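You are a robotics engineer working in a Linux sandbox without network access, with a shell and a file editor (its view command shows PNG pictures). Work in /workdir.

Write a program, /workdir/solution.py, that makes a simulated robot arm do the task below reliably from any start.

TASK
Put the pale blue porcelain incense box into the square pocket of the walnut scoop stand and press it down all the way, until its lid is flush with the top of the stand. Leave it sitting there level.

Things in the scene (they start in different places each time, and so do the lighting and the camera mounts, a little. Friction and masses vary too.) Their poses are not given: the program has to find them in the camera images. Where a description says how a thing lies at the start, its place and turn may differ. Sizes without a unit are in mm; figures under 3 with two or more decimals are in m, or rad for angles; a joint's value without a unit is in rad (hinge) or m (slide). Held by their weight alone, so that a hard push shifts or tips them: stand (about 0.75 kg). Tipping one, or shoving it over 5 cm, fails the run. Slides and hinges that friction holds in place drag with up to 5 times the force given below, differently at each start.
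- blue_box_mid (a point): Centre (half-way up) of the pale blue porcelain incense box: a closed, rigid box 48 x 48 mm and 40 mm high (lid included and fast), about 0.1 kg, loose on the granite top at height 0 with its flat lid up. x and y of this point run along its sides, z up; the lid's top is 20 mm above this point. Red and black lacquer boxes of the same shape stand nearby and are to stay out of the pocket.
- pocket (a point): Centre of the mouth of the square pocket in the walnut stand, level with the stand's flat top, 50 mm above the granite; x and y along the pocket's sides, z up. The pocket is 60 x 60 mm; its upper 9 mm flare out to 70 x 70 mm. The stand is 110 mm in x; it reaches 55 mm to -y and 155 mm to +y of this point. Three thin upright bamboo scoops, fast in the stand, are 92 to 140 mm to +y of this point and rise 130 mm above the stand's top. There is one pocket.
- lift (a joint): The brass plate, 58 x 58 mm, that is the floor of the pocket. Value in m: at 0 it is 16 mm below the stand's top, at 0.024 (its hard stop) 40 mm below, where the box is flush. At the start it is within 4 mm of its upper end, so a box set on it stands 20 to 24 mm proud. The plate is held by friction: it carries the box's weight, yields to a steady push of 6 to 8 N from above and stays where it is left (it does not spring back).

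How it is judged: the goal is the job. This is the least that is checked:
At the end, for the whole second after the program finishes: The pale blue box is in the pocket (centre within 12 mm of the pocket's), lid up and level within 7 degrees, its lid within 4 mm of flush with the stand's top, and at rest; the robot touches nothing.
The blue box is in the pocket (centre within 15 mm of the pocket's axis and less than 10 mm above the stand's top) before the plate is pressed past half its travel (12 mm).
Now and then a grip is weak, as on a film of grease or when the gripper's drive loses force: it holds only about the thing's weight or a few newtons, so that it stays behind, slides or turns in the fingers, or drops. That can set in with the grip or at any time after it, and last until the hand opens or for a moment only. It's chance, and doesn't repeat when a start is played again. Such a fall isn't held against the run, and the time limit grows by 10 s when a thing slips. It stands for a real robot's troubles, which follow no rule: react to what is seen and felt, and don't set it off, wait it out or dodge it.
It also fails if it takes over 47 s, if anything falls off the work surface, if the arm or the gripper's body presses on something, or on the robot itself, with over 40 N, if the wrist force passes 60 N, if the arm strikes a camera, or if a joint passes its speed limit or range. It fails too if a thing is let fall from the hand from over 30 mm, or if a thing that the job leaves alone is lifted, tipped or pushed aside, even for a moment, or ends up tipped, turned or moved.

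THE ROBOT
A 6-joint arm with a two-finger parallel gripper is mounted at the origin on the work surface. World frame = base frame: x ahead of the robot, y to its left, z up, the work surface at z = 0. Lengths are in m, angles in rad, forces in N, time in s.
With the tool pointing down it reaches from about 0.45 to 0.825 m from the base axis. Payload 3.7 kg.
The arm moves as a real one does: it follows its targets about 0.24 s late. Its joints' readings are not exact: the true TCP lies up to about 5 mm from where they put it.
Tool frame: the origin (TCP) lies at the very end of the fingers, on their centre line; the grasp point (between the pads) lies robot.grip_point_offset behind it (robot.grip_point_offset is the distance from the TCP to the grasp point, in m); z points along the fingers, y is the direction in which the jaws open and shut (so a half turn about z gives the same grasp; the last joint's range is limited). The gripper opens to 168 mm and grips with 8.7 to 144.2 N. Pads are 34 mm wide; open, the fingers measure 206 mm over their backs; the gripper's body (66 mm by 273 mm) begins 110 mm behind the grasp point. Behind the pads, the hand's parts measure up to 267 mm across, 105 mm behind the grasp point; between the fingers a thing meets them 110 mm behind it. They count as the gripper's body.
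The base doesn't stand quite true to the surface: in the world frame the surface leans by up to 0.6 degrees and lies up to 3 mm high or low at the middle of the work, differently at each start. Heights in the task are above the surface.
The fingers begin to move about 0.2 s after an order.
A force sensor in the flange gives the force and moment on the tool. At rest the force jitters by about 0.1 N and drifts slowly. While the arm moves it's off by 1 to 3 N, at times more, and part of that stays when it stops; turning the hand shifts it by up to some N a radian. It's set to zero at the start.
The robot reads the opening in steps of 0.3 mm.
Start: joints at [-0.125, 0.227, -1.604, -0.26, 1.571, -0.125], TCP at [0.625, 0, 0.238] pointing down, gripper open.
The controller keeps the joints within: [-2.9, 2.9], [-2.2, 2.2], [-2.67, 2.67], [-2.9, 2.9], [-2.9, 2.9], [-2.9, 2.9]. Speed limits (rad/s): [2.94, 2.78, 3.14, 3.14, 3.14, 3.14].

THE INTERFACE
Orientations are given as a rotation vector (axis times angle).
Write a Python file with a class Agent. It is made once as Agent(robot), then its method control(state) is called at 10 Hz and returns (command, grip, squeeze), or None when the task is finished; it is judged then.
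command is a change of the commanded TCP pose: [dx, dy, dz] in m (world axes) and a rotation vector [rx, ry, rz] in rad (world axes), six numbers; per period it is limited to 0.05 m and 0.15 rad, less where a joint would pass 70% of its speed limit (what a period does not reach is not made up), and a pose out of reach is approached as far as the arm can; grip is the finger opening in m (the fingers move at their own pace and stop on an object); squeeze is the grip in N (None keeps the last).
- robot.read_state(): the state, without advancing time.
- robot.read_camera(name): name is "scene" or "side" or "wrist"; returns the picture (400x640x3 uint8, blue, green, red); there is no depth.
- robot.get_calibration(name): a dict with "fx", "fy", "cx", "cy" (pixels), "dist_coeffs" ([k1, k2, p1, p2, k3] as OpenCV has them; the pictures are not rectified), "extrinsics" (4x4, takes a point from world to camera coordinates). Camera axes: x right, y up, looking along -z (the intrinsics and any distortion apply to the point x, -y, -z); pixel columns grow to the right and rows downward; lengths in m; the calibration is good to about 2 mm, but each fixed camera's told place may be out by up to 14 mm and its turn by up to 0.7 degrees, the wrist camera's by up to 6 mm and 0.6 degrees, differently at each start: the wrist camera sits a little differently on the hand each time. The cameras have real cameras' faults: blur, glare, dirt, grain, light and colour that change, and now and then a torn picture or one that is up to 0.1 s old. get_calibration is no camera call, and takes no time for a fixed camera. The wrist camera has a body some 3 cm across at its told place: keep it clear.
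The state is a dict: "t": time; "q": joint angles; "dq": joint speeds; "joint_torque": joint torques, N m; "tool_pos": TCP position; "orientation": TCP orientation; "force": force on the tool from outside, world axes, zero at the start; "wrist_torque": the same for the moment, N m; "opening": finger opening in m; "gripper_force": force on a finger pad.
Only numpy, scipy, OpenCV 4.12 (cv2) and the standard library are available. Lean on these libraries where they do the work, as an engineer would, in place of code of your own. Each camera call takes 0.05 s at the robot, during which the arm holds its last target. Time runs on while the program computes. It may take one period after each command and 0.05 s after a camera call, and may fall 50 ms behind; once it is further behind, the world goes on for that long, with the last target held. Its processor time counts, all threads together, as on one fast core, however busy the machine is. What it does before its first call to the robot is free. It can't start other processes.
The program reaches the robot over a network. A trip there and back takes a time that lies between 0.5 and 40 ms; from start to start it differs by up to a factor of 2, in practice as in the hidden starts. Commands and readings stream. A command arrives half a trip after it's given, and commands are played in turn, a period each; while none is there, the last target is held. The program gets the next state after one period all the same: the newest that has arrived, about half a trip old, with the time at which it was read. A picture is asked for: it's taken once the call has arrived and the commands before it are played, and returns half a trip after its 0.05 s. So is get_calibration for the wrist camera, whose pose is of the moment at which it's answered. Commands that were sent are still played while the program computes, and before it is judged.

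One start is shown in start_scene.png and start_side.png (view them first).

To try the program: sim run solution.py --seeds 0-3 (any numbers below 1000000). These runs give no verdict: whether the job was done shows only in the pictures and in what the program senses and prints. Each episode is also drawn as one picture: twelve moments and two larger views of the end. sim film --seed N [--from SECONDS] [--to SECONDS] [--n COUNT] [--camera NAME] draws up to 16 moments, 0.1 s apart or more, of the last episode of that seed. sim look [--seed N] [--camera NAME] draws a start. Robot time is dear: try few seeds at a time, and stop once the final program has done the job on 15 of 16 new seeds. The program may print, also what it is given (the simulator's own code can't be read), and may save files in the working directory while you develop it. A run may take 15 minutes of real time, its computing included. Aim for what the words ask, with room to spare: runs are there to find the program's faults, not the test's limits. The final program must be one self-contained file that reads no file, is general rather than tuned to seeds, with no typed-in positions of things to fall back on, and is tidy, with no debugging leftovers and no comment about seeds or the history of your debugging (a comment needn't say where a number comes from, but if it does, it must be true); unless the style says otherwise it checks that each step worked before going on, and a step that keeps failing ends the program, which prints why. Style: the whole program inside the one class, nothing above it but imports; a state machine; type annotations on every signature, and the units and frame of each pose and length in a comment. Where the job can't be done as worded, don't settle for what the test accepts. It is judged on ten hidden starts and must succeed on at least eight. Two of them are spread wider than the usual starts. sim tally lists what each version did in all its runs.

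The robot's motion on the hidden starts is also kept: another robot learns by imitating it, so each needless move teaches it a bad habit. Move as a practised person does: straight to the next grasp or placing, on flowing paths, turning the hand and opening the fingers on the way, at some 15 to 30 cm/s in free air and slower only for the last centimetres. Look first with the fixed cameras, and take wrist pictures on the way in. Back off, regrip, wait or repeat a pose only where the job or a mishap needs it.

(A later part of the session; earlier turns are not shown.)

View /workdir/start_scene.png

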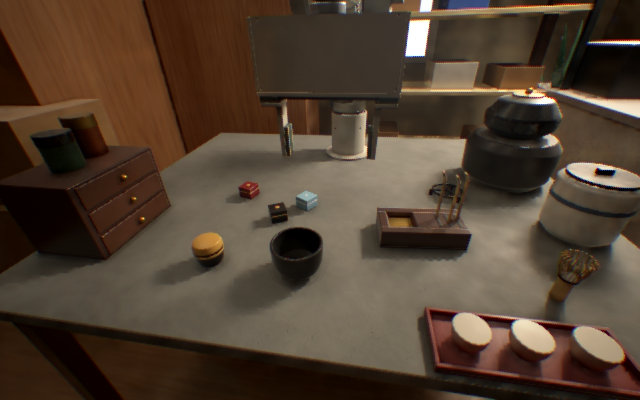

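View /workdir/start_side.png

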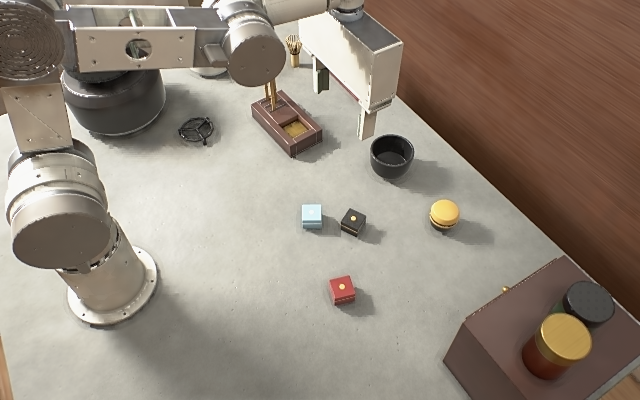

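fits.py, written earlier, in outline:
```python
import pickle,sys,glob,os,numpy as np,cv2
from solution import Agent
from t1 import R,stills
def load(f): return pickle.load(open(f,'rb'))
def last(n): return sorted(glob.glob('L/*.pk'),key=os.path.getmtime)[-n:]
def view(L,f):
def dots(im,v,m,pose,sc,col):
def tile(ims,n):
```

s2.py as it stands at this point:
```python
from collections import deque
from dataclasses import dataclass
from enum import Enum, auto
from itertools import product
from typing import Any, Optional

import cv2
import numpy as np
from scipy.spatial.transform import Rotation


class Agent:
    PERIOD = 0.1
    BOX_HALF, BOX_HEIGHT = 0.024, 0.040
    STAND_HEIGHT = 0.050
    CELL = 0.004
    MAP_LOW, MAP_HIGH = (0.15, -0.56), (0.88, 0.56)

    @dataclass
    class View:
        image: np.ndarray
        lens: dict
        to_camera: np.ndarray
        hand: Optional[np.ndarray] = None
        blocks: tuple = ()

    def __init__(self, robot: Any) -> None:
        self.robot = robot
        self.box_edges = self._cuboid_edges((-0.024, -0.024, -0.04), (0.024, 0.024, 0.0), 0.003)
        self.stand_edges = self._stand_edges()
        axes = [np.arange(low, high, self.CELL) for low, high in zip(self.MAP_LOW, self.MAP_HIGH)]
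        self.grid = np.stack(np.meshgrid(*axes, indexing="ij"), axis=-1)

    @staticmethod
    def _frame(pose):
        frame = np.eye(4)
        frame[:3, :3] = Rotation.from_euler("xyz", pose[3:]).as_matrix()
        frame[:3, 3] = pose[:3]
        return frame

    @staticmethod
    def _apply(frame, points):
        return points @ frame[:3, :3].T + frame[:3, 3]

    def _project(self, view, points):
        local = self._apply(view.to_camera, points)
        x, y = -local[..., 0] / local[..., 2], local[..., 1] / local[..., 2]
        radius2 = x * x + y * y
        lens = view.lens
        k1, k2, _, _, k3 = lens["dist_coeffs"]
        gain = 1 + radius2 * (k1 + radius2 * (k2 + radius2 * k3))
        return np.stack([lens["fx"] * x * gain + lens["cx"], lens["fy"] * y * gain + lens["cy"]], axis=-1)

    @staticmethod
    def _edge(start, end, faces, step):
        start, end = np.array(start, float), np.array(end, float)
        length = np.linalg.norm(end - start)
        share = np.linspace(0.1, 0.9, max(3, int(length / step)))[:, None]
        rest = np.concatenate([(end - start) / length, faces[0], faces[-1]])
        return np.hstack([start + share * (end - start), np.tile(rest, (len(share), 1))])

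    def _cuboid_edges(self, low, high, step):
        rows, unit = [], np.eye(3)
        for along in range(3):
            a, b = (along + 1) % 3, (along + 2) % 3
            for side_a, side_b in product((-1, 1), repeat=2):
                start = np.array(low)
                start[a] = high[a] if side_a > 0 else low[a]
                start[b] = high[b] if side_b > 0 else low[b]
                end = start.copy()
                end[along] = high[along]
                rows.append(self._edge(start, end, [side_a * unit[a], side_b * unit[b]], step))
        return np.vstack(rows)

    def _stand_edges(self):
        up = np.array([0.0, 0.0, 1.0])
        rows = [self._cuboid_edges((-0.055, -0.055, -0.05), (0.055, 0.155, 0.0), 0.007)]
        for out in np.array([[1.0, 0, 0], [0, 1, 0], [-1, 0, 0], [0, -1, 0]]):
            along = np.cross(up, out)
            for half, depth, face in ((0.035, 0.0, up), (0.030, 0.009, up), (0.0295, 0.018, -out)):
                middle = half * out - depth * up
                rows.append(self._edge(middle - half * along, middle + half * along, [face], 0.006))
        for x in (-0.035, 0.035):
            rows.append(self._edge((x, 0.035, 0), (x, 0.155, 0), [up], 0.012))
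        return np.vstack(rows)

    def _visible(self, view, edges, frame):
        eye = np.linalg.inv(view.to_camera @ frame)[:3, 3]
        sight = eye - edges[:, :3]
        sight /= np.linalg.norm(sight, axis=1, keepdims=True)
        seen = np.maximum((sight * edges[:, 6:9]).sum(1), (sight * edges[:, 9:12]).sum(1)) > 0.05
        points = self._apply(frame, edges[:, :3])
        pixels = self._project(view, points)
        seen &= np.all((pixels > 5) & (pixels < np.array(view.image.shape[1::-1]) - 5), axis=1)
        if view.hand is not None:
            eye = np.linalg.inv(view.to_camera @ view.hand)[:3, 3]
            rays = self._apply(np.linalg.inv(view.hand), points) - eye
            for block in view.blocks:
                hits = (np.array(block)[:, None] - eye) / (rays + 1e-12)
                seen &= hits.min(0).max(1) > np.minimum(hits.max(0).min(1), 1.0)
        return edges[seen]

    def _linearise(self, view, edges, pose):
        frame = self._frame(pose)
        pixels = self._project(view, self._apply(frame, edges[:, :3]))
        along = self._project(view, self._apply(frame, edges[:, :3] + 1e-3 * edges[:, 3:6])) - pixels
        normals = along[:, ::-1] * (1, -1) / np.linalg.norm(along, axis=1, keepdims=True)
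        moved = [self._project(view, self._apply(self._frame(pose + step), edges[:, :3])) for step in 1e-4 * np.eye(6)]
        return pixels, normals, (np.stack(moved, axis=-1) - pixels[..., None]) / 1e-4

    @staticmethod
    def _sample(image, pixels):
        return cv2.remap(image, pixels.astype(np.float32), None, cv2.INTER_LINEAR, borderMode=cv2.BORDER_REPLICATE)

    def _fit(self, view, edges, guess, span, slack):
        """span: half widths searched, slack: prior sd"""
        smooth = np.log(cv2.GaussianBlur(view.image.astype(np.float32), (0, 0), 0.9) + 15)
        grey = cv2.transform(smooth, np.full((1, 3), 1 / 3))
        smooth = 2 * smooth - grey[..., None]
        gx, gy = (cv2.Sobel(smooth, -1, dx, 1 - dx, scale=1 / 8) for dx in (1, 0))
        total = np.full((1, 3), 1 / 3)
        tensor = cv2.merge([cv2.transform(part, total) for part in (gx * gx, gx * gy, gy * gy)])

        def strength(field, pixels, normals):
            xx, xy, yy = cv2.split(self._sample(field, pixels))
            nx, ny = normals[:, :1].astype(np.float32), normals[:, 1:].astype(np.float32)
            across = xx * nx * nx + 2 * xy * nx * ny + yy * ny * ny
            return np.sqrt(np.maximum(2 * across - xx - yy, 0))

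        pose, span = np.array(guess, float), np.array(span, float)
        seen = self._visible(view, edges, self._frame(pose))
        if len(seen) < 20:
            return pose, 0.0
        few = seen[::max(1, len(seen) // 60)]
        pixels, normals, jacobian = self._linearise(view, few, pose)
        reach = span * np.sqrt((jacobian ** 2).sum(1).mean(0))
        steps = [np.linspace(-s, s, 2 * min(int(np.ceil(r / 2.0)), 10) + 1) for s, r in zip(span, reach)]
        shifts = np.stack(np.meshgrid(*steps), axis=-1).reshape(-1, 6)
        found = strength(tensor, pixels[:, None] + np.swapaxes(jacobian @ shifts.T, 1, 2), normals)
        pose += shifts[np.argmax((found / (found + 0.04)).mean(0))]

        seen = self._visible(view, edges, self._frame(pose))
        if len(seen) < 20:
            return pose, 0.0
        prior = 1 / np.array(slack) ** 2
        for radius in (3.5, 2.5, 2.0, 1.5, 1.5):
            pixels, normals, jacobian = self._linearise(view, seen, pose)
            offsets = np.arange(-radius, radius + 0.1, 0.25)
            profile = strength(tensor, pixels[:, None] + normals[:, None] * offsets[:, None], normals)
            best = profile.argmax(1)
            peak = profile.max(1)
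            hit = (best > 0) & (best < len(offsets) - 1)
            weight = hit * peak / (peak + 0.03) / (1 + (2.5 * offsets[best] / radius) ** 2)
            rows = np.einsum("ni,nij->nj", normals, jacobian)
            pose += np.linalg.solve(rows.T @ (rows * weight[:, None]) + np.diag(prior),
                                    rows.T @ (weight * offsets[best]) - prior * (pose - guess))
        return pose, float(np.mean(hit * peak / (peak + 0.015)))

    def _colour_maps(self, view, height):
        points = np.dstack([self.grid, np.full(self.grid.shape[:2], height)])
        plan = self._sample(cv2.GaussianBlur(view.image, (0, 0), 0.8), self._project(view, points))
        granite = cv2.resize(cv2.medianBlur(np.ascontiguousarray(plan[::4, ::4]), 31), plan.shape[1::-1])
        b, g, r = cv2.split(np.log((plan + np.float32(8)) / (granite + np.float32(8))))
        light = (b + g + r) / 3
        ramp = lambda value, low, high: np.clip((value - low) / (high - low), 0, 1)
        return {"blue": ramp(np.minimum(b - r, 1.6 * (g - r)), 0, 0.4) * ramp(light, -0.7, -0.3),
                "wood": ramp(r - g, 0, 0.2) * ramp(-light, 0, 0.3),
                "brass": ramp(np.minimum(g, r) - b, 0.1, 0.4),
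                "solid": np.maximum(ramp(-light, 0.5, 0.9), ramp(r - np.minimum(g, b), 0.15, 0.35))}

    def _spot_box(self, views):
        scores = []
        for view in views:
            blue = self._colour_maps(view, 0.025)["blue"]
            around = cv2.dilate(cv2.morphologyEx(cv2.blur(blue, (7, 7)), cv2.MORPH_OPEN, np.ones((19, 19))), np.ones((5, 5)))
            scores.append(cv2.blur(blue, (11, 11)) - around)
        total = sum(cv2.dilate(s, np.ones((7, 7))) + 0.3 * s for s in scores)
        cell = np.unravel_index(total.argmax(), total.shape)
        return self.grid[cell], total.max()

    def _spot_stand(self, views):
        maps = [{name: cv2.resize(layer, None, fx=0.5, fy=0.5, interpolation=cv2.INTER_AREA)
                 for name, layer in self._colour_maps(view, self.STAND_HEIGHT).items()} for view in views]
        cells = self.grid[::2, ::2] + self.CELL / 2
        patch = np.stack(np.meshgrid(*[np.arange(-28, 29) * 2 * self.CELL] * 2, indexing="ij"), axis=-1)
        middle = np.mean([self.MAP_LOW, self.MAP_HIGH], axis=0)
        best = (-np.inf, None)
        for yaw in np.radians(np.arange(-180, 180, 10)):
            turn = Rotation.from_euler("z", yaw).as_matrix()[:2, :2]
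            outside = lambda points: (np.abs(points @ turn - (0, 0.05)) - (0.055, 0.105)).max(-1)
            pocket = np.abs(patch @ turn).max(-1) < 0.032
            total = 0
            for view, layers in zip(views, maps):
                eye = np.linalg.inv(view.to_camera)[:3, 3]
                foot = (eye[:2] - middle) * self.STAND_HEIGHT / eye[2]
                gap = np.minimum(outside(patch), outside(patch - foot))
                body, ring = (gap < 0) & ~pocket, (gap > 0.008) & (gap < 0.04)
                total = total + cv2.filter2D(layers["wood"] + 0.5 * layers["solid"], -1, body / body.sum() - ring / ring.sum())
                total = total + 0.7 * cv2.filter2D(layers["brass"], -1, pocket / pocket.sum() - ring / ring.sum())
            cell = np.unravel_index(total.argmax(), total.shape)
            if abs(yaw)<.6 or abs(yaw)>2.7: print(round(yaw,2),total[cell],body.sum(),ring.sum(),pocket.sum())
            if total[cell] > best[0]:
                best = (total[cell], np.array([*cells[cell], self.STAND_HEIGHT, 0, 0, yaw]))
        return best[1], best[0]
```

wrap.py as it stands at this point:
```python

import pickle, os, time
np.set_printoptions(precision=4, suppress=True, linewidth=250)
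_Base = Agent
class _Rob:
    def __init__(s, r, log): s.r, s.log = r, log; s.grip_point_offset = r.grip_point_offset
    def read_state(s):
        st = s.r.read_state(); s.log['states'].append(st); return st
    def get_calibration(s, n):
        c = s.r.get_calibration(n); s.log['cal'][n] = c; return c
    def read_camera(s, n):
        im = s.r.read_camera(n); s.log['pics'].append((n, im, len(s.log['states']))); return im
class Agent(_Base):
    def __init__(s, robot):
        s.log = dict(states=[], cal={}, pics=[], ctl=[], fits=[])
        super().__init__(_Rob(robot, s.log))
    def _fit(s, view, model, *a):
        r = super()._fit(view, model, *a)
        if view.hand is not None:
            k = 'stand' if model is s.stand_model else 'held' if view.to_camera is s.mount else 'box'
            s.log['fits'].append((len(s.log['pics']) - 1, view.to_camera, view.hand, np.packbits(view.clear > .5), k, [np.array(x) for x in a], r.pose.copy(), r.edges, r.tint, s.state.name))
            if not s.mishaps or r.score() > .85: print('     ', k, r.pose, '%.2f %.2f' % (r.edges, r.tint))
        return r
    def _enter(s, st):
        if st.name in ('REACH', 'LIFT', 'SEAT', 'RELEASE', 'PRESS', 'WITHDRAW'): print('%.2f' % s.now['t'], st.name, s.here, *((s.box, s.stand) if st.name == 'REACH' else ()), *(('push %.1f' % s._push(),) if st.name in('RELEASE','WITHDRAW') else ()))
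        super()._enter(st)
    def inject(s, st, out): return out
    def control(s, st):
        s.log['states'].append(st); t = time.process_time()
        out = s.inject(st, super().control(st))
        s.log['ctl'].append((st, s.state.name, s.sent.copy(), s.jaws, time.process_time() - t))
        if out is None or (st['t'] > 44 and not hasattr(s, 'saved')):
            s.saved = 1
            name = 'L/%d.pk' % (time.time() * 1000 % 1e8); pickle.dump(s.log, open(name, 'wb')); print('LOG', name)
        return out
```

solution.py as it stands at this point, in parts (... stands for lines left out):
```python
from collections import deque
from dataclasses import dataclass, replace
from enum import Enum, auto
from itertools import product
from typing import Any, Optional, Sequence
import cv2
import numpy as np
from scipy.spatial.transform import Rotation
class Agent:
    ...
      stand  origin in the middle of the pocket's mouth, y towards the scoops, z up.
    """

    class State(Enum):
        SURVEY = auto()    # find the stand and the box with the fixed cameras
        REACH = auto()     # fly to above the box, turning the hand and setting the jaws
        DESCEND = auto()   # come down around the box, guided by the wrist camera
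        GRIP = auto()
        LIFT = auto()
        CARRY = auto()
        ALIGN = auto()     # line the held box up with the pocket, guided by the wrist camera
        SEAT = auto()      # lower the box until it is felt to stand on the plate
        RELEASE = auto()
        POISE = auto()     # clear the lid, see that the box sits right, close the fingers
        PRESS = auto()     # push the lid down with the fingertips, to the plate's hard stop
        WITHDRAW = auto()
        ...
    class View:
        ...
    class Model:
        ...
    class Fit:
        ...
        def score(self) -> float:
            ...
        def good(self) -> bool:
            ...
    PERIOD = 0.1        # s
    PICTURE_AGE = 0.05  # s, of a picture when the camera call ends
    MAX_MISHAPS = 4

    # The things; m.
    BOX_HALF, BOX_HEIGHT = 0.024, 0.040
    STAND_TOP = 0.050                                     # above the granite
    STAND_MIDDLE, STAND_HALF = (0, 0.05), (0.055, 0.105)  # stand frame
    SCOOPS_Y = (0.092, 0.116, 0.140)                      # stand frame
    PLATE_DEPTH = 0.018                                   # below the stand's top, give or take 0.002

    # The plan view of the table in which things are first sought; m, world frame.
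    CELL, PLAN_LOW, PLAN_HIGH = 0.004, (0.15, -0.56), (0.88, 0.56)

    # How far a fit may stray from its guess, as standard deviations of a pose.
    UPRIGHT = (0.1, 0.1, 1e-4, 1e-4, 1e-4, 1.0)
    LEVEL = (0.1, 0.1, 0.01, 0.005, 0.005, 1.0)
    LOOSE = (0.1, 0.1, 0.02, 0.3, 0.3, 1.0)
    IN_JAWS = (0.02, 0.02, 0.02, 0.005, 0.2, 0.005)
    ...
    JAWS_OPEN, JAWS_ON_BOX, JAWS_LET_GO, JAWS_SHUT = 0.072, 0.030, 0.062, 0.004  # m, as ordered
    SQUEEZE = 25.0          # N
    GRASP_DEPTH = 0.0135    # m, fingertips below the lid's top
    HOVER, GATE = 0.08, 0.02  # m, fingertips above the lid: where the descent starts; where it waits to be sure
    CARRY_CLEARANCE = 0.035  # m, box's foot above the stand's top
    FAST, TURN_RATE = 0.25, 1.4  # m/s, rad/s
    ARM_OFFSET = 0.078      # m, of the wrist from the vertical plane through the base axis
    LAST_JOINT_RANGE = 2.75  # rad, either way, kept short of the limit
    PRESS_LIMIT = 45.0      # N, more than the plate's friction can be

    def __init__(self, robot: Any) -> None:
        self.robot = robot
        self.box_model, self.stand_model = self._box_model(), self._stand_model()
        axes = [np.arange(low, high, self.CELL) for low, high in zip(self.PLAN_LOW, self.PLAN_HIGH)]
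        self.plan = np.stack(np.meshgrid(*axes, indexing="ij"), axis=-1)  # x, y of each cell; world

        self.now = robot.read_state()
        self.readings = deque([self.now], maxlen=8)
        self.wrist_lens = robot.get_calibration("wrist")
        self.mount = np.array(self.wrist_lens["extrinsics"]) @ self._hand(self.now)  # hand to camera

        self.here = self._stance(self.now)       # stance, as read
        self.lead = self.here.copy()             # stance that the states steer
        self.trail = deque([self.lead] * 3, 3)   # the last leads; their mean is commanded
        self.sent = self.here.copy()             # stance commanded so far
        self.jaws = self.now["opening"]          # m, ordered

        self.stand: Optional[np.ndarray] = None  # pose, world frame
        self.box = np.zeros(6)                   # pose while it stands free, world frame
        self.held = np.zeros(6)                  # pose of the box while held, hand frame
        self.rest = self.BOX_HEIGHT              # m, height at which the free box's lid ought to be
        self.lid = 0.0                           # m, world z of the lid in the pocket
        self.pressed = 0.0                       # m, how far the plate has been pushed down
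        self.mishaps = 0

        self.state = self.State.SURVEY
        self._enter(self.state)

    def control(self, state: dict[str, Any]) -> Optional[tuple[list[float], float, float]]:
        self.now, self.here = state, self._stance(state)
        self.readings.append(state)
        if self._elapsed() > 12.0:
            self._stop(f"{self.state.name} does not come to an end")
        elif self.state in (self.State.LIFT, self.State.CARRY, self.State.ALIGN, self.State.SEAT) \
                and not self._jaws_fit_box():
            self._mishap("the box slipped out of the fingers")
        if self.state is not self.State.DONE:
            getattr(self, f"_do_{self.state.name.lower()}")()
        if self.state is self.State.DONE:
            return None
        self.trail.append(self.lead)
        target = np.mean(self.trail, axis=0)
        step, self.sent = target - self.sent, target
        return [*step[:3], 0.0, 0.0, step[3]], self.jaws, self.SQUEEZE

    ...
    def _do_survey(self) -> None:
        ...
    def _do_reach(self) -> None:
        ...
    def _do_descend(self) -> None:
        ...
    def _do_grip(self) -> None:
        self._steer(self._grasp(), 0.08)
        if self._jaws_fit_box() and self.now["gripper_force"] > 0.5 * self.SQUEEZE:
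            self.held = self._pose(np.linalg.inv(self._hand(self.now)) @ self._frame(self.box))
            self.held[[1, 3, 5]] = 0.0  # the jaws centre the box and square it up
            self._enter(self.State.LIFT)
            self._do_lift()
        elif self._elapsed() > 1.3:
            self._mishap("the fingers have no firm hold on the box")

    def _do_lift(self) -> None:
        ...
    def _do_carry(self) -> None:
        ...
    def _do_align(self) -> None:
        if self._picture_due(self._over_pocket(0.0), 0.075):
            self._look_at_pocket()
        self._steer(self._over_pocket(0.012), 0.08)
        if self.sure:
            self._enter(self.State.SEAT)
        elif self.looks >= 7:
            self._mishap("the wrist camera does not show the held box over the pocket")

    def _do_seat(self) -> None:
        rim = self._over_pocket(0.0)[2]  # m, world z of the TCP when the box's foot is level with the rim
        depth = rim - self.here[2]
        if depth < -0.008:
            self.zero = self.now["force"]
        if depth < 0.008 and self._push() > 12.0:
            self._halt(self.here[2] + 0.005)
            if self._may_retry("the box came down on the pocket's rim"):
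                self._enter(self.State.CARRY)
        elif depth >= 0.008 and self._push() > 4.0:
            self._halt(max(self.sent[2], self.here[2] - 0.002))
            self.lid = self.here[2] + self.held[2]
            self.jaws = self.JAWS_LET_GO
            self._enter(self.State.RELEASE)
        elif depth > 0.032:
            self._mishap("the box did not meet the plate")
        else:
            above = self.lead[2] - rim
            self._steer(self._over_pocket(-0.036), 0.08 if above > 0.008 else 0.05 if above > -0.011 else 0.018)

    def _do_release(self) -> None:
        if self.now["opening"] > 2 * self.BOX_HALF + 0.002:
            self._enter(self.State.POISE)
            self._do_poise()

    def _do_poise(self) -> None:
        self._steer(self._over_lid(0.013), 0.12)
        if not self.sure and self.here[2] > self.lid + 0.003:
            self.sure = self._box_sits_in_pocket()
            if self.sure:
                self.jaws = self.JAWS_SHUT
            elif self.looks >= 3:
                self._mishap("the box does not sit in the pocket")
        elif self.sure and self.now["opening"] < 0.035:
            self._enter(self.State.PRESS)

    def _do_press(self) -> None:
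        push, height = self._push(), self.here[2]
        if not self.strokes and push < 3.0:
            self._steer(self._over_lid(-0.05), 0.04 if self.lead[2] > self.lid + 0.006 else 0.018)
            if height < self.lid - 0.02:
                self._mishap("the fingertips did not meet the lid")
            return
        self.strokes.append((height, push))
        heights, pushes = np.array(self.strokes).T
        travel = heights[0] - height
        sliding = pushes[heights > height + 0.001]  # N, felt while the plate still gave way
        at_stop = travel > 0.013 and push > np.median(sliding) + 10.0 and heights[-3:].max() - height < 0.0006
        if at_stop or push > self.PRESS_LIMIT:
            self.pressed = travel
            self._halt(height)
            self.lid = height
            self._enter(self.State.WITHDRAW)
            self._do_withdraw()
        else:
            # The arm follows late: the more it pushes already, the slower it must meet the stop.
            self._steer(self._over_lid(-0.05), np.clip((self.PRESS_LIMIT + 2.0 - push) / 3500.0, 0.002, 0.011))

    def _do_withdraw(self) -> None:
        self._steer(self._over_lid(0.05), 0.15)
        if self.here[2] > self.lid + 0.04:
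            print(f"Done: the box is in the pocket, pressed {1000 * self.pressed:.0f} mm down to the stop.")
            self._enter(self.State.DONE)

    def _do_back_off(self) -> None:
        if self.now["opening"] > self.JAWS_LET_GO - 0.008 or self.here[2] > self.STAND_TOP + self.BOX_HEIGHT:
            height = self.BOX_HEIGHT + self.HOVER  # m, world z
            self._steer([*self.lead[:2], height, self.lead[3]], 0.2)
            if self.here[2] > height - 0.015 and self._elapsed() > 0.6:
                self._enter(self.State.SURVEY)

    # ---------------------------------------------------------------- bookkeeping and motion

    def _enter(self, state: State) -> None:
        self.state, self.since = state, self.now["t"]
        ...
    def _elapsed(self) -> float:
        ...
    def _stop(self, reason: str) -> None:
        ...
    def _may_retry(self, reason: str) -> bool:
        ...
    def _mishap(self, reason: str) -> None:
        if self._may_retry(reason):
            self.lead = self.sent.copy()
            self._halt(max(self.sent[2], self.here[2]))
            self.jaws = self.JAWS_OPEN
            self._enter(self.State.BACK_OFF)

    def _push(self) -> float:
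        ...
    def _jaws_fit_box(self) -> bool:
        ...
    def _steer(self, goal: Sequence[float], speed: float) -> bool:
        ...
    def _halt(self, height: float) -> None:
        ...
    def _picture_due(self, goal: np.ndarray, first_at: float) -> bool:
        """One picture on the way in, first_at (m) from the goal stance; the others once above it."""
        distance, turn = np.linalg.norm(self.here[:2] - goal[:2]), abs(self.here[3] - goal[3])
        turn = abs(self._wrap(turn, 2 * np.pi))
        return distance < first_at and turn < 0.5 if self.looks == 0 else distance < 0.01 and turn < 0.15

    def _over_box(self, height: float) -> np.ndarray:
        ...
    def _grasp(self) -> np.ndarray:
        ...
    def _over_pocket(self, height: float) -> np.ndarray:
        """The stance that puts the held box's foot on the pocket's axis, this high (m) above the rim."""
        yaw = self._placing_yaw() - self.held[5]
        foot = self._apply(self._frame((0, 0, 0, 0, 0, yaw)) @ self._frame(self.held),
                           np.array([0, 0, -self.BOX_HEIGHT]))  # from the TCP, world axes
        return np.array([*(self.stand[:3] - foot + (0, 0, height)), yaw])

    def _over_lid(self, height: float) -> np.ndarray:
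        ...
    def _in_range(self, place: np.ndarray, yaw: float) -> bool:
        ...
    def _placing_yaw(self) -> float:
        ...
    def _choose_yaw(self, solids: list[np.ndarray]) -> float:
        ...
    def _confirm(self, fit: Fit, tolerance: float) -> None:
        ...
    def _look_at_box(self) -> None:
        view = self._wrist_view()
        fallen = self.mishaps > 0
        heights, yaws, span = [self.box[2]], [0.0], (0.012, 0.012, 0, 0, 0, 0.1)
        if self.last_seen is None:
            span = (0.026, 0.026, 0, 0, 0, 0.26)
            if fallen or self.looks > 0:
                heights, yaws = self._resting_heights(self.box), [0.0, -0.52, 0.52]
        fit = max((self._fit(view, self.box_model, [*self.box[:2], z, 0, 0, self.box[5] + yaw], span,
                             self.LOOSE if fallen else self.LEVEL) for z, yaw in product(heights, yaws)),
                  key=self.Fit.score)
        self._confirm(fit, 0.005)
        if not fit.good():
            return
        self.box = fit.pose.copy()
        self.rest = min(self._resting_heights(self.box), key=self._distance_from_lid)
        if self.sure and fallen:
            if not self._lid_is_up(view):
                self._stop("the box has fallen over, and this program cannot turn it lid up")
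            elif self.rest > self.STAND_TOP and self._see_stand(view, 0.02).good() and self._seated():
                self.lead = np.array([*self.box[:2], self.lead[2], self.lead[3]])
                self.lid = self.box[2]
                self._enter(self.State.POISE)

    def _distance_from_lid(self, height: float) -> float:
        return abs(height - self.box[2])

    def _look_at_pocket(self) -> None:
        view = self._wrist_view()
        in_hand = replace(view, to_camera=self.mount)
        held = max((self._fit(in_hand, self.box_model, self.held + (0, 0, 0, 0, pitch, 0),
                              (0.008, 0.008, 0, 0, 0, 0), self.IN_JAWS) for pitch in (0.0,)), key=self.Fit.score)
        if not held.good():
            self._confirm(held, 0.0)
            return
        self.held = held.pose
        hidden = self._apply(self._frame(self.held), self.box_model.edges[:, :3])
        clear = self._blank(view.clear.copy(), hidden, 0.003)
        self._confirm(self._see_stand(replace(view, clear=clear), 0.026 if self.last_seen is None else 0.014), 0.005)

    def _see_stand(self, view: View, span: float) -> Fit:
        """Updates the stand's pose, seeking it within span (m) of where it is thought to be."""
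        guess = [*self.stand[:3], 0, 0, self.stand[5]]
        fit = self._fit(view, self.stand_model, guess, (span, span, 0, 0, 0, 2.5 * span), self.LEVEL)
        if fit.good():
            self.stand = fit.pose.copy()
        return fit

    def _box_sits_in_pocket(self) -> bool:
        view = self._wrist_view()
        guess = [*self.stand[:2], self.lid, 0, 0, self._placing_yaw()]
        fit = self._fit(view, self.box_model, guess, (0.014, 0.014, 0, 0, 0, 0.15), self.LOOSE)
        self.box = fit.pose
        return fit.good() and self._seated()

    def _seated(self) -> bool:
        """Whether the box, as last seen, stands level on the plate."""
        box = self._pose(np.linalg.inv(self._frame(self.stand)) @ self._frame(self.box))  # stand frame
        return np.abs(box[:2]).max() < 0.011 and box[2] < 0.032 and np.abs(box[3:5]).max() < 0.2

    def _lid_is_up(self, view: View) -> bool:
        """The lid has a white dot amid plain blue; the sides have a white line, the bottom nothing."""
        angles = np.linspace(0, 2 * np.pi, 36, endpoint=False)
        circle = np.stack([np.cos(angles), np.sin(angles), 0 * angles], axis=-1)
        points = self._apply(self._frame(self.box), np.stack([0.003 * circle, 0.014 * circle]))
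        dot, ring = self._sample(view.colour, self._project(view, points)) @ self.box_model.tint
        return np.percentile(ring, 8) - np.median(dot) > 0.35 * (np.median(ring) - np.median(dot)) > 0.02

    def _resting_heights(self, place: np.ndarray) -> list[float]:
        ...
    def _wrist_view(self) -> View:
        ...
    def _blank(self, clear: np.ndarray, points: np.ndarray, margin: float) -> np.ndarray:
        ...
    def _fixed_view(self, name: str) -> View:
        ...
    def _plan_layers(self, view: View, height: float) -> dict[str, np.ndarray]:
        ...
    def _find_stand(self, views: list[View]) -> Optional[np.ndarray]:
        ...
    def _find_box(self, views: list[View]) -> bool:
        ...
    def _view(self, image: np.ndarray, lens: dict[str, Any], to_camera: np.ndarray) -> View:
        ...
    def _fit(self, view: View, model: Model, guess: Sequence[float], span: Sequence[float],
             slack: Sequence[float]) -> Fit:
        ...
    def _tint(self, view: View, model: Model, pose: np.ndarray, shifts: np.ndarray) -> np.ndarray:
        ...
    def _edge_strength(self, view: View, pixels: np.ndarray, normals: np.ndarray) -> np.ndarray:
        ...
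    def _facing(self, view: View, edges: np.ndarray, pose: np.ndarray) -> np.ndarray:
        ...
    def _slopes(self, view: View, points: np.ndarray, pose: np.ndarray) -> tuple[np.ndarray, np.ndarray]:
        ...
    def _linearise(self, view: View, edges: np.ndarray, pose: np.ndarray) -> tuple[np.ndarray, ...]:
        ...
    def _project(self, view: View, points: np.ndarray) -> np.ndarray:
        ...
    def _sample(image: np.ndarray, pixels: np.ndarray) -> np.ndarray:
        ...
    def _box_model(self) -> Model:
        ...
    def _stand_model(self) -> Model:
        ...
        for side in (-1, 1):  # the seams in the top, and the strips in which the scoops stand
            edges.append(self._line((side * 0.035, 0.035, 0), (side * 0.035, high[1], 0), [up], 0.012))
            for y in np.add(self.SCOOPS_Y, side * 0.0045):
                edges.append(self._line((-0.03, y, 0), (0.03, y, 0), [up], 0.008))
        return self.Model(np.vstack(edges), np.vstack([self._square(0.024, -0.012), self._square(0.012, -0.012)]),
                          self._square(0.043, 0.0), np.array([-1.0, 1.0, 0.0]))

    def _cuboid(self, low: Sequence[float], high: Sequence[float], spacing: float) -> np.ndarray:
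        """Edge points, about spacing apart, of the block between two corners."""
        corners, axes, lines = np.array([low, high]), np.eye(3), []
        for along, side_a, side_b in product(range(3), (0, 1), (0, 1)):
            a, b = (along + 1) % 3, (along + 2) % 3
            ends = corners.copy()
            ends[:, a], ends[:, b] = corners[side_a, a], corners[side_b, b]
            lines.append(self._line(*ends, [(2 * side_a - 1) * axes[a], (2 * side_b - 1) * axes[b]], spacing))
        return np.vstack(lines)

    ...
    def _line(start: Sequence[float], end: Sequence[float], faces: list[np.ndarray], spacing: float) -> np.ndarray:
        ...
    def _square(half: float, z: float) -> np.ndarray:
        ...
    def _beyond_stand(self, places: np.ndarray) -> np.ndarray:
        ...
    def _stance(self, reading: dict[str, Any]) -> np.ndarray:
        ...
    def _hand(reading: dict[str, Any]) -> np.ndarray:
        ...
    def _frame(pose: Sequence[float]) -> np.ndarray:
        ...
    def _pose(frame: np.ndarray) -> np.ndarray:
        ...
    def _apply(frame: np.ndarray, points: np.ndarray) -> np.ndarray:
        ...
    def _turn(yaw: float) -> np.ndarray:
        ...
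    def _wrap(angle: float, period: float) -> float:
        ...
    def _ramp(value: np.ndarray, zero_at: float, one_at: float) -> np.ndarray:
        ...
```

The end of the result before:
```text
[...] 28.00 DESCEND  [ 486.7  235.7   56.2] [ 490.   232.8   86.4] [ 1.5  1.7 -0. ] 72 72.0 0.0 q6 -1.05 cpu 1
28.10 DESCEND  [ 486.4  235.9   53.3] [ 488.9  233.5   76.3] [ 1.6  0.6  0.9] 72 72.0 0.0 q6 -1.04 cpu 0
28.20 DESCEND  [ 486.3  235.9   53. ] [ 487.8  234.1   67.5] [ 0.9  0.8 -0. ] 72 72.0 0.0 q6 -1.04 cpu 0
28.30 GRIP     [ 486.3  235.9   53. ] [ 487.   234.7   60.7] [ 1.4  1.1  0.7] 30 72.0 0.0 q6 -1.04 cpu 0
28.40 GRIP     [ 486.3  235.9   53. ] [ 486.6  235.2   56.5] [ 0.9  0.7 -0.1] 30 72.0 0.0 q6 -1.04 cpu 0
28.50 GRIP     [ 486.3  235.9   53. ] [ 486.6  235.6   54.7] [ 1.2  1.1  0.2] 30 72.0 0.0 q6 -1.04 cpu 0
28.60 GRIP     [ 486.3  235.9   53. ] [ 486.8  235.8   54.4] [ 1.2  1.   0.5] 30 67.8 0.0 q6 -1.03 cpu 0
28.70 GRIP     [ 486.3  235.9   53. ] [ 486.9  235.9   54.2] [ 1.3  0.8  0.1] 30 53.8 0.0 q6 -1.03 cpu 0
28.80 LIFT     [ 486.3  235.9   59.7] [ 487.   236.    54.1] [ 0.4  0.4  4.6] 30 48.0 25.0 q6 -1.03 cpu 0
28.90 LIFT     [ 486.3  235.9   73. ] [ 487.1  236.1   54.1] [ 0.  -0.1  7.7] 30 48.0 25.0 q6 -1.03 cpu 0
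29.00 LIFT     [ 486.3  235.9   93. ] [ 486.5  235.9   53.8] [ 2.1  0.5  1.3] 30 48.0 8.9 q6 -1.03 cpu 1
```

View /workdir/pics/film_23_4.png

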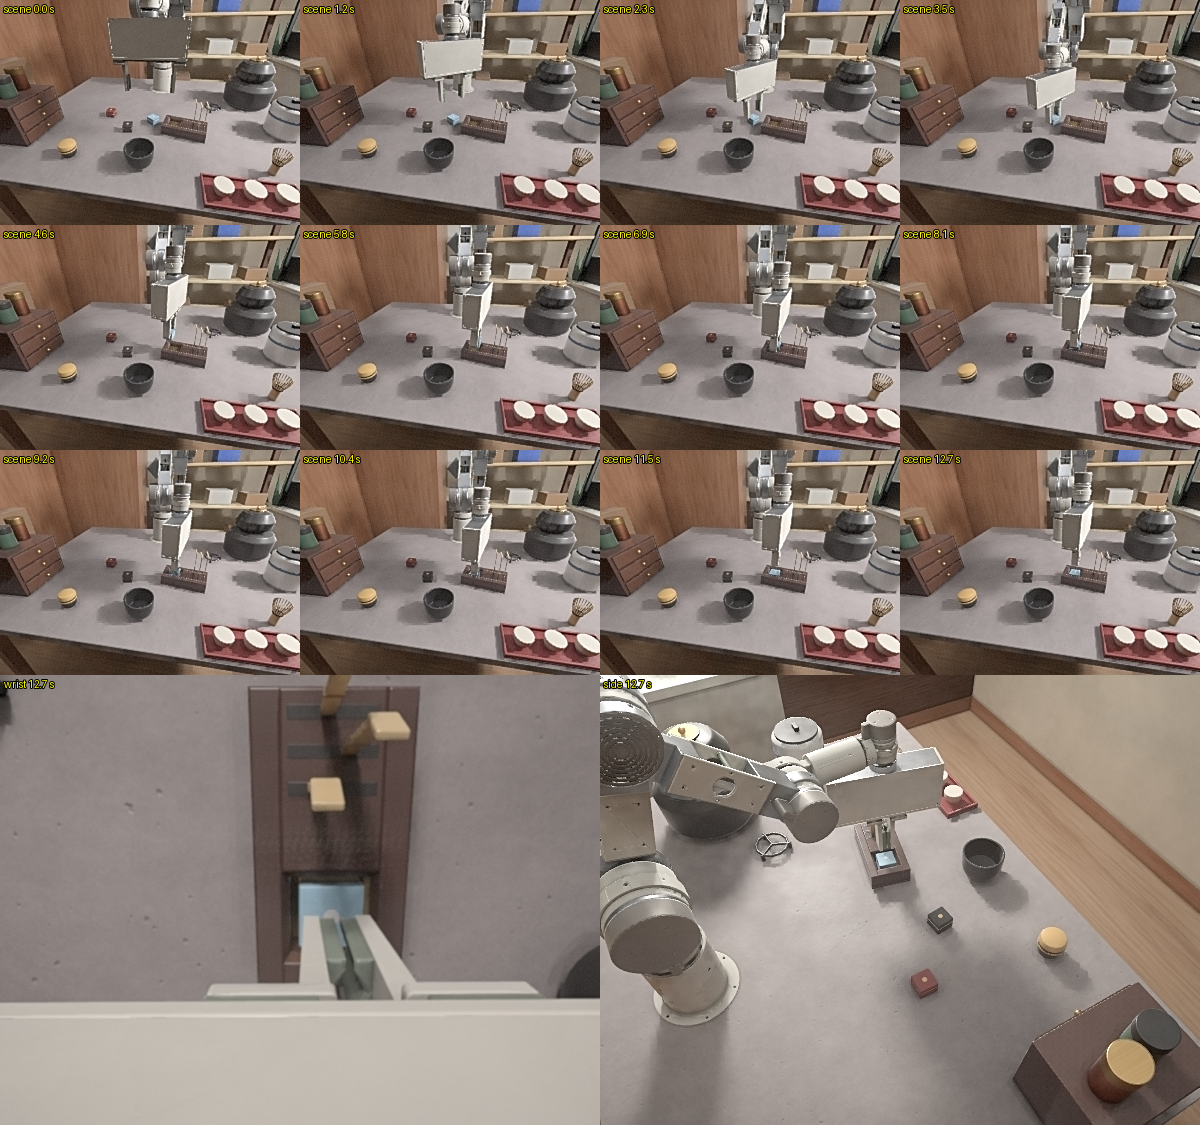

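```bash
cd /workdir; python3 - <<'E'
s=open('solution.py').read()
def rep(a,b):
    global s
    assert s.count(a)==1,(s.count(a),a)
    s=s.replace(a,b)
def between(a,b,new):
    global s
    i=s.index(a); j=s.index(b,i); s=s[:i]+new+s[j:]
rep("        GRIP = auto()\n","        GRIP = auto()\n        REOPEN = auto()    # the grip feels weak: let go, to grip afresh\n")
rep("    PRESS_LIMIT = 45.0      # N, more than the plate's friction can be\n","    PRESS_LIMIT = 48.0      # N, more than the plate's friction can be\n    STIFFNESS = 10000.0     # N/m, a high estimate of the arm's when it pushes down\n")
rep("below the stand's top, give or take 0.002\n","below the stand's top, give or take 0.002\n    PLATE_TRAVEL = 0.020                                  # at least\n")
rep("        self.box_model, self.stand_model = self._box_model(), self._stand_model()\n",
"""        self.box_model, self.stand_model = self._box_model(), self._stand_model()
        self.covered_stand_model = self._covered_stand_model()
""")
rep("        self.pressed = 0.0                       # m, how far the plate has been pushed down\n",
"        self.travel_left = 0.0                   # m, how far the plate is sure to go down yet\n")
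rep("self._elapsed() > 12.0","self._elapsed() > 15.0")
rep("""        elif self._elapsed() > 1.3:
            self._mishap("the fingers have no firm hold on the box")
""","""        elif self._elapsed() > 1.1:
            if not self._jaws_fit_box():
                self._mishap("the fingers did not close on the box's sides")
            elif self._may_retry("the grip is weak"):
                self.jaws = self.JAWS_OPEN
                self._enter(self.State.REOPEN)

    def _do_reopen(self) -> None:
        if self.now["opening"] > self.JAWS_LET_GO:
            self.jaws = self.JAWS_ON_BOX
            self._enter(self.State.GRIP)
""")
rep("""        elif self.looks >= 7:
            self._mishap("the wrist camera does not show the held box over the pocket")
""","""        elif self.looks >= 6 and self._may_retry("the wrist camera does not show the held box over the pocket"):
            self._enter(self.State.SEAT)  # by feel, from the best estimate so far
""")
rep("""            self.lid = self.here[2] + self.held[2]
""","""            self.lid = self.here[2] + max(self.held[2], self.GRASP_DEPTH)
            overrun = 0.005  # m, by which the late arm pushes the plate on as it comes to a halt
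            self.travel_left = 0.0 if self.mishaps else self.PLATE_TRAVEL - overrun
""")
between("    def _do_poise","    def _do_back_off",'''    def _do_poise(self) -> None:
        arrived = self._steer(self._over_lid(0.013), 0.12)
        if not self.sure and self.here[2] > self.lid + 0.003:
            self.sure = self._box_sits_in_pocket()
            if self.sure:
                self.jaws = self.JAWS_SHUT
            elif self.looks >= 3:
                self._mishap("the box does not sit in the pocket")
        elif self.sure and arrived and self.now["opening"] < 0.045:
            self._enter(self.State.PRESS)

    def _do_press(self) -> None:
        push, height = self._push(), self.here[2]
        below = self._over_lid(-0.05)
        if not self.strokes and push < 3.5:
            self._steer(below, 0.04 if self.lead[2] > self.lid + 0.006 else 0.02 if self.travel_left else 0.012)
            if height < self.STAND_TOP - 0.02:
                self._mishap("the fingertips did not meet the lid")
            return
        self.strokes.append((height, push))
        heights, pushes = np.array(self.strokes).T
        travel = heights[0] - height
        sliding = pushes[heights > height + 0.001]  # N, felt while the plate still gave way
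        stalled = len(sliding) >= 3 and push > np.median(sliding) + 9.0 and heights[-2] - height < 0.0003
        far_enough = travel > self.travel_left - 0.003
        if (stalled and far_enough) or push > self.PRESS_LIMIT:
            self.outcome = (f"Done: the box is in the pocket, pressed {1000 * travel:.0f} mm down to the stop."
                            if far_enough else f"Giving up: the box jams after {1000 * travel:.0f} mm.")
            self._halt(height)
            self.lid = height
            self._enter(self.State.WITHDRAW)
            self._do_withdraw()
        elif self.lead[2] > heights[0] - self.travel_left - push / self.STIFFNESS + 0.002:
            self._steer(below, 0.02)
        else:
            # The arm follows some 0.45 s late: the harder it pushes already, the slower it must meet the stop.
            self._steer(below, np.clip((self.PRESS_LIMIT - push) / self.STIFFNESS / 0.45, 0.002, 0.008))

    def _do_withdraw(self) -> None:
        self._steer(self._over_lid(0.05), 0.15)
        if self.here[2] > self.lid + 0.04:
            print(self.outcome)
            self._enter(self.State.DONE)

''')
rep("        self.mishaps = 0\n","        self.mishaps = 0\n        self.outcome = \"\"\n")
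rep("""            self._halt(max(self.sent[2], self.here[2]))
""","""            self._halt(max(self.sent[2], self.here[2]))
            self.travel_left = 0.0
""")
rep("""        distance, turn = np.linalg.norm(self.here[:2] - goal[:2]), abs(self.here[3] - goal[3])
        turn = abs(self._wrap(turn, 2 * np.pi))
        return distance < first_at and turn < 0.5 if self.looks == 0 else distance < 0.01 and turn < 0.15
""","""        distance, turn = np.linalg.norm(self.here[:2] - goal[:2]), abs(self._wrap(self.here[3] - goal[3], 2 * np.pi))
        return distance < first_at and turn < 0.5 if self.looks == 0 else distance < 0.016 and turn < 0.2
""")
rep("""        foot = self._apply(self._frame((0, 0, 0, 0, 0, yaw)) @ self._frame(self.held),
                           np.array([0, 0, -self.BOX_HEIGHT]))  # from the TCP, world axes
""","""        rim = self._apply(self._frame((0, 0, 0, 0, 0, yaw)) @ self._frame(self.held),
                          self._square(self.BOX_HALF, -self.BOX_HEIGHT))  # of the bottom; from the TCP, world axes
        foot = np.array([*rim[:, :2].mean(0), rim[:, 2].min()])
""".replace("rim","sole").replace("# of the bottom; from","# from"))
rep("if fallen or self.looks > 0:","if fallen or self.looks > 1:")
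rep("""            elif self.rest > self.STAND_TOP and self._see_stand(view, 0.02).good() and self._seated():
""","""            elif self.rest > self.STAND_TOP and self._see_stand(view, self._frame(self.box), 0.02).good() \\
                    and self._seated():
""")
between("    def _look_at_pocket","    def _box_sits_in_pocket",'''    def _look_at_pocket(self) -> None:
        view = self._wrist_view()
        in_hand, guess = replace(view, to_camera=self.mount), self.held * (1, 1, 1, 0, 1, 0)
        held = self._fit(in_hand, self.box_model, guess, (0.008, 0.008, 0, 0, 0, 0), self.IN_JAWS)
        if held.edges < 0.75:  # it may have slid or turned between the pads
            held = max([held] + [self._fit(in_hand, self.box_model, guess + (0, 0, -0.006, 0, pitch, 0),
                                           (0.012, 0.006, 0.008, 0, 0, 0), self.IN_JAWS) for pitch in (-0.25, 0, 0.25)],
                       key=self.Fit.score)
        if held.good():
            self.held = held.pose
            span = 0.026 if self.last_seen is None else 0.012
            self._confirm(self._see_stand(view, view.hand @ self._frame(self.held), span), 0.005)

    def _see_stand(self, view: View, box: np.ndarray, span: float) -> Fit:
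        """Updates the stand's pose, seeking it within span (m); the box (frame, in the world) may hide part."""
        hiding = self._apply(np.linalg.inv(view.hand) @ box, self.box_model.edges[:, :3])
        view = replace(view, clear=self._blank(view.clear.copy(), hiding, 0.003))
        guess = [*self.stand[:3], 0, 0, self.stand[5]]
        plate = self._project(view, self._apply(self._frame(guess), self.stand_model.inside))
        model = self.stand_model if self._sample(view.clear, plate[None]).mean() > 0.6 else self.covered_stand_model
        fit = self._fit(view, model, guess, (span, span, 0, 0, 0, 2.5 * span), self.LEVEL)
        if fit.good():
            self.stand = fit.pose.copy()
        return fit

''')
rep(" and box[2] < 0.032 and"," and")
rep("""        dot, ring = self._sample(view.colour, self._project(view, points)) @ self.box_model.tint
        return np.percentile""","""        pixels = self._project(view, points)
        if np.median(self._sample(view.image, pixels)[1, :, 0]) > 245:
            return True  # too washed out to tell
        dot, ring = self._sample(view.colour, pixels) @ self.box_model.tint
        return np.percentile""")
rep("    def _cuboid(",'''    def _covered_stand_model(self) -> Model:
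        """The stand with its plate hidden, told instead by the walnut between grey strips; m, stand frame."""
        strips = np.array([(x, y, 0.0) for x in np.linspace(-0.026, 0.026, 7) for y in self.SCOOPS_Y])
        return self.Model(self.stand_model.edges, strips - (0, 0.012, 0), strips, np.array([0.0, -2.0, 2.0]))

    def _cuboid(''')
open('solution.py','w').write(s)
w=open('wrap.py').read().replace("model is s.stand_model","model is not s.box_model")
open('wrap.py','w').write(w)
E
cat > t3.py <<'E'
from fits import *
np.set_printoptions(precision=4,suppress=True,linewidth=200)
for fn in last(int(sys.argv[1])):
    L=load(fn);print(fn)
    for f in L['fits']:
        v=view(L,f)
        if f[4]=='stand':
            r=[a._fit(v,a.covered_stand_model,np.array(f[5][0])+(0,dy,0,0,0,0),(.026,.026,0,0,0,.06),a.LEVEL) for dy in(0,.012,-.012)]
            print(f[9],f[6][:3],'|',*[f'{x.pose[:3]} {x.edges:.2f} {x.tint:.2f}' for x in r])
        if f[4]=='box' and f[7]>.6: a.box=f[6]; print('   lid',a._lid_is_up(v),end='')
E
python3 t3.py 3
```

```text
L/14354893.pk
   lid True   lid True   lid True   lid TrueALIGN [0.6143 0.1887 0.0508] | [0.6143 0.1887 0.0508] 0.53 0.55 [0.6144 0.1882 0.0513] 0.54 0.54 [0.6143 0.1891 0.0501] 0.51 0.55
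ALIGN [0.6116 0.1875 0.0474] | [0.6116 0.1872 0.0486] 0.52 0.53 [0.6116 0.1876 0.0473] 0.60 0.52 [0.6116 0.1875 0.0477] 0.59 0.52
   lid TrueL/14355410.pk
   lid True   lid True   lid TrueALIGN [0.5694 0.1186 0.0504] | [0.5694 0.1186 0.0505] 0.53 0.55 [0.5689 0.1162 0.0502] 0.57 0.54 [0.5695 0.1195 0.0507] 0.55 0.52
ALIGN [0.5684 0.1152 0.0514] | [0.5685 0.1154 0.0508] 0.58 0.52 [0.5684 0.1152 0.0512] 0.64 0.52 [0.5684 0.1153 0.0513] 0.65 0.52
   lid TrueL/14378599.pk
   lid True   lid True   lid True   lid TrueALIGN [0.4908 0.2404 0.0485] | [0.4908 0.2404 0.0485] 0.58 0.39 [0.491  0.2411 0.0487] 0.55 0.42 [0.4918 0.2442 0.0487] 0.56 0.52
ALIGN [0.4894 0.2388 0.048 ] | [0.4895 0.2384 0.0476] 0.60 0.54 [0.4894 0.2386 0.0478] 0.62 0.54 [0.4894 0.2384 0.0476] 0.61 0.54
ALIGN [0.492  0.2472 0.0471] | [0.4899 0.2391 0.0468] 0.64 0.54 [0.4899 0.2392 0.0468] 0.62 0.54 [0.4899 0.2391 0.0468] 0.62 0.54
ALIGN [0.4895 0.2388 0.0479] | [0.4896 0.2389 0.0483] 0.63 0.53 [0.4896 0.2387 0.0478] 0.64 0.53 [0.4896 0.2387 0.0478] 0.64 0.53
ALIGN [0.4865 0.2266 0.0479] | [0.4895 0.2387 0.0475] 0.61 0.53 [0.4895 0.2389 0.0482] 0.65 0.53 [0.4895 0.2388 0.0474] 0.63 0.53
ALIGN [0.4894 0.2388 0.0471] | [0.4894 0.2387 0.0471] 0.64 0.53 [0.4895 0.2389 0.0475] 0.64 0.53 [0.4894 0.2388 0.0471] 0.66 0.53
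ALIGN [0.4895 0.2389 0.0476] | [0.4896 0.239  0.0483] 0.63 0.52 [0.4896 0.2389 0.0474] 0.63 0.53 [0.4896 0.2389 0.0474] 0.64 0.53
   lid True   lid True   lid True   lid True   lid True   lid TrueDESCEND [0.4904 0.2386 0.0479] | [0.4903 0.2385 0.0477] 0.53 0.54 [0.4904 0.2388 0.0482] 0.55 0.54 [0.4904 0.2386 0.0481] 0.54 0.54
ALIGN [0.4874 0.2306 0.0486] | [0.4896 0.2391 0.0484] 0.61 0.54 [0.4895 0.239  0.0487] 0.62 0.54 [0.4895 0.239  0.0486] 0.61 0.54
ALIGN [0.4867 0.2278 0.0476] | [0.4893 0.2384 0.0472] 0.58 0.53 [0.4894 0.2387 0.0475] 0.62 0.53 [0.4894 0.2385 0.0473] 0.61 0.53
ALIGN [0.4897 0.2386 0.0481] | [0.4896 0.2385 0.0481] 0.57 0.53 [0.4896 0.2386 0.048 ] 0.57 0.53 [0.4896 0.2386 0.048 ] 0.57 0.53
ALIGN [0.4897 0.2389 0.0483] | [0.4897 0.2389 0.0483] 0.60 0.53 [0.4898 0.2389 0.0484] 0.60 0.53 [0.4898 0.2389 0.0484] 0.60 0.53
ALIGN [0.4896 0.2393 0.0482] | [0.4896 0.2393 0.0482] 0.64 0.53 [0.4897 0.2395 0.0483] 0.62 0.53 [0.4897 0.2395 0.0483] 0.64 0.53
ALIGN [0.4918 0.2479 0.0482] | [0.4896 0.2396 0.0482] 0.63 0.53 [0.4897 0.2398 0.0483] 0.63 0.53 [0.4896 0.2397 0.0482] 0.63 0.53
ALIGN [0.4895 0.2387 0.0479] | [0.4895 0.2387 0.0479] 0.60 0.53 [0.4895 0.2386 0.0478] 0.62 0.53 [0.4895 0.2388 0.0482] 0.60 0.53
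   lid True   lid True   lid True   lid True   lid TrueDESCEND [0.4901 0.2384 0.0476] | [0.4901 0.2384 0.0476] 0.55 0.54 [0.4901 0.2383 0.0474] 0.53 0.54 [0.4902 0.2387 0.0478] 0.56 0.54
ALIGN [0.4897 0.2391 0.0487] | [0.4897 0.2392 0.0485] 0.59 0.51 [0.4898 0.2394 0.0487] 0.61 0.51 [0.4898 0.2394 0.0485] 0.59 0.51
ALIGN [0.4894 0.2385 0.0471] | [0.4895 0.2387 0.0475] 0.61 0.54 [0.4895 0.2385 0.0472] 0.56 0.54 [0.4895 0.2389 0.0476] 0.63 0.53
ALIGN [0.4899 0.2388 0.0479] | [0.49   0.2389 0.0481] 0.62 0.53 [0.49   0.2392 0.0486] 0.62 0.53 [0.49   0.2391 0.0485] 0.62 0.53
ALIGN [0.49   0.2387 0.0479] | [0.49   0.2389 0.0482] 0.62 0.53 [0.4901 0.2393 0.0486] 0.65 0.52 [0.4901 0.2392 0.0484] 0.66 0.53
ALIGN [0.4898 0.2386 0.048 ] | [0.4898 0.2389 0.0485] 0.61 0.53 [0.4899 0.2391 0.0487] 0.58 0.53 [0.4899 0.2391 0.0487] 0.58 0.53
ALIGN [0.4916 0.2469 0.0482] | [0.4897 0.2387 0.0479] 0.62 0.53 [0.4897 0.2389 0.0483] 0.63 0.53 [0.4897 0.2389 0.0483] 0.60 0.53
ALIGN [0.4917 0.247  0.0481] | [0.4896 0.2387 0.0479] 0.61 0.53 [0.4896 0.2389 0.0482] 0.64 0.52 [0.4896 0.2389 0.0482] 0.63 0.52
   lid True   lid True   lid True   lid TrueDESCEND [0.4901 0.2388 0.0474] | [0.49   0.2388 0.0472] 0.57 0.53 [0.4902 0.2391 0.0479] 0.60 0.53 [0.4901 0.2389 0.0474] 0.57 0.53
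ALIGN [0.485  0.2221 0.0494] | [0.4897 0.2391 0.0485] 0.59 0.53 [0.4897 0.2393 0.0484] 0.62 0.53 [0.4896 0.2392 0.0482] 0.65 0.53
ALIGN [0.4893 0.2387 0.0479] | [0.4893 0.2387 0.0479] 0.60 0.53 [0.4892 0.2384 0.0475] 0.56 0.53 [0.4894 0.2389 0.048 ] 0.64 0.53
ALIGN [0.4898 0.2389 0.0482] | [0.4898 0.2388 0.0479] 0.59 0.52 [0.4899 0.2391 0.0485] 0.66 0.52 [0.4899 0.239  0.0484] 0.66 0.52
ALIGN [0.4898 0.2388 0.048 ] | [0.4898 0.2388 0.0481] 0.63 0.54 [0.4898 0.2391 0.0486] 0.62 0.54 [0.4898 0.239  0.0484] 0.61 0.54
ALIGN [0.4898 0.239  0.0483] | [0.4898 0.239  0.0484] 0.61 0.54 [0.4899 0.2392 0.0487] 0.62 0.54 [0.4898 0.2391 0.0486] 0.63 0.54
ALIGN [0.4913 0.2469 0.0465] | [0.4892 0.2389 0.0463] 0.63 0.53 [0.4892 0.2391 0.0467] 0.63 0.53 [0.4892 0.239  0.0465] 0.62 0.53
ALIGN [0.4915 0.2469 0.048 ] | [0.4896 0.2389 0.048 ] 0.61 0.53 [0.4896 0.2391 0.0484] 0.63 0.53 [0.4896 0.239  0.0482] 0.65 0.53
   lid True   lid True   lid True   lid True   lid TrueDESCEND [0.4903 0.2387 0.0477] | [0.4904 0.2389 0.0478] 0.55 0.54 [0.4904 0.2391 0.0481] 0.56 0.54 [0.4904 0.239  0.0479] 0.57 0.54
```

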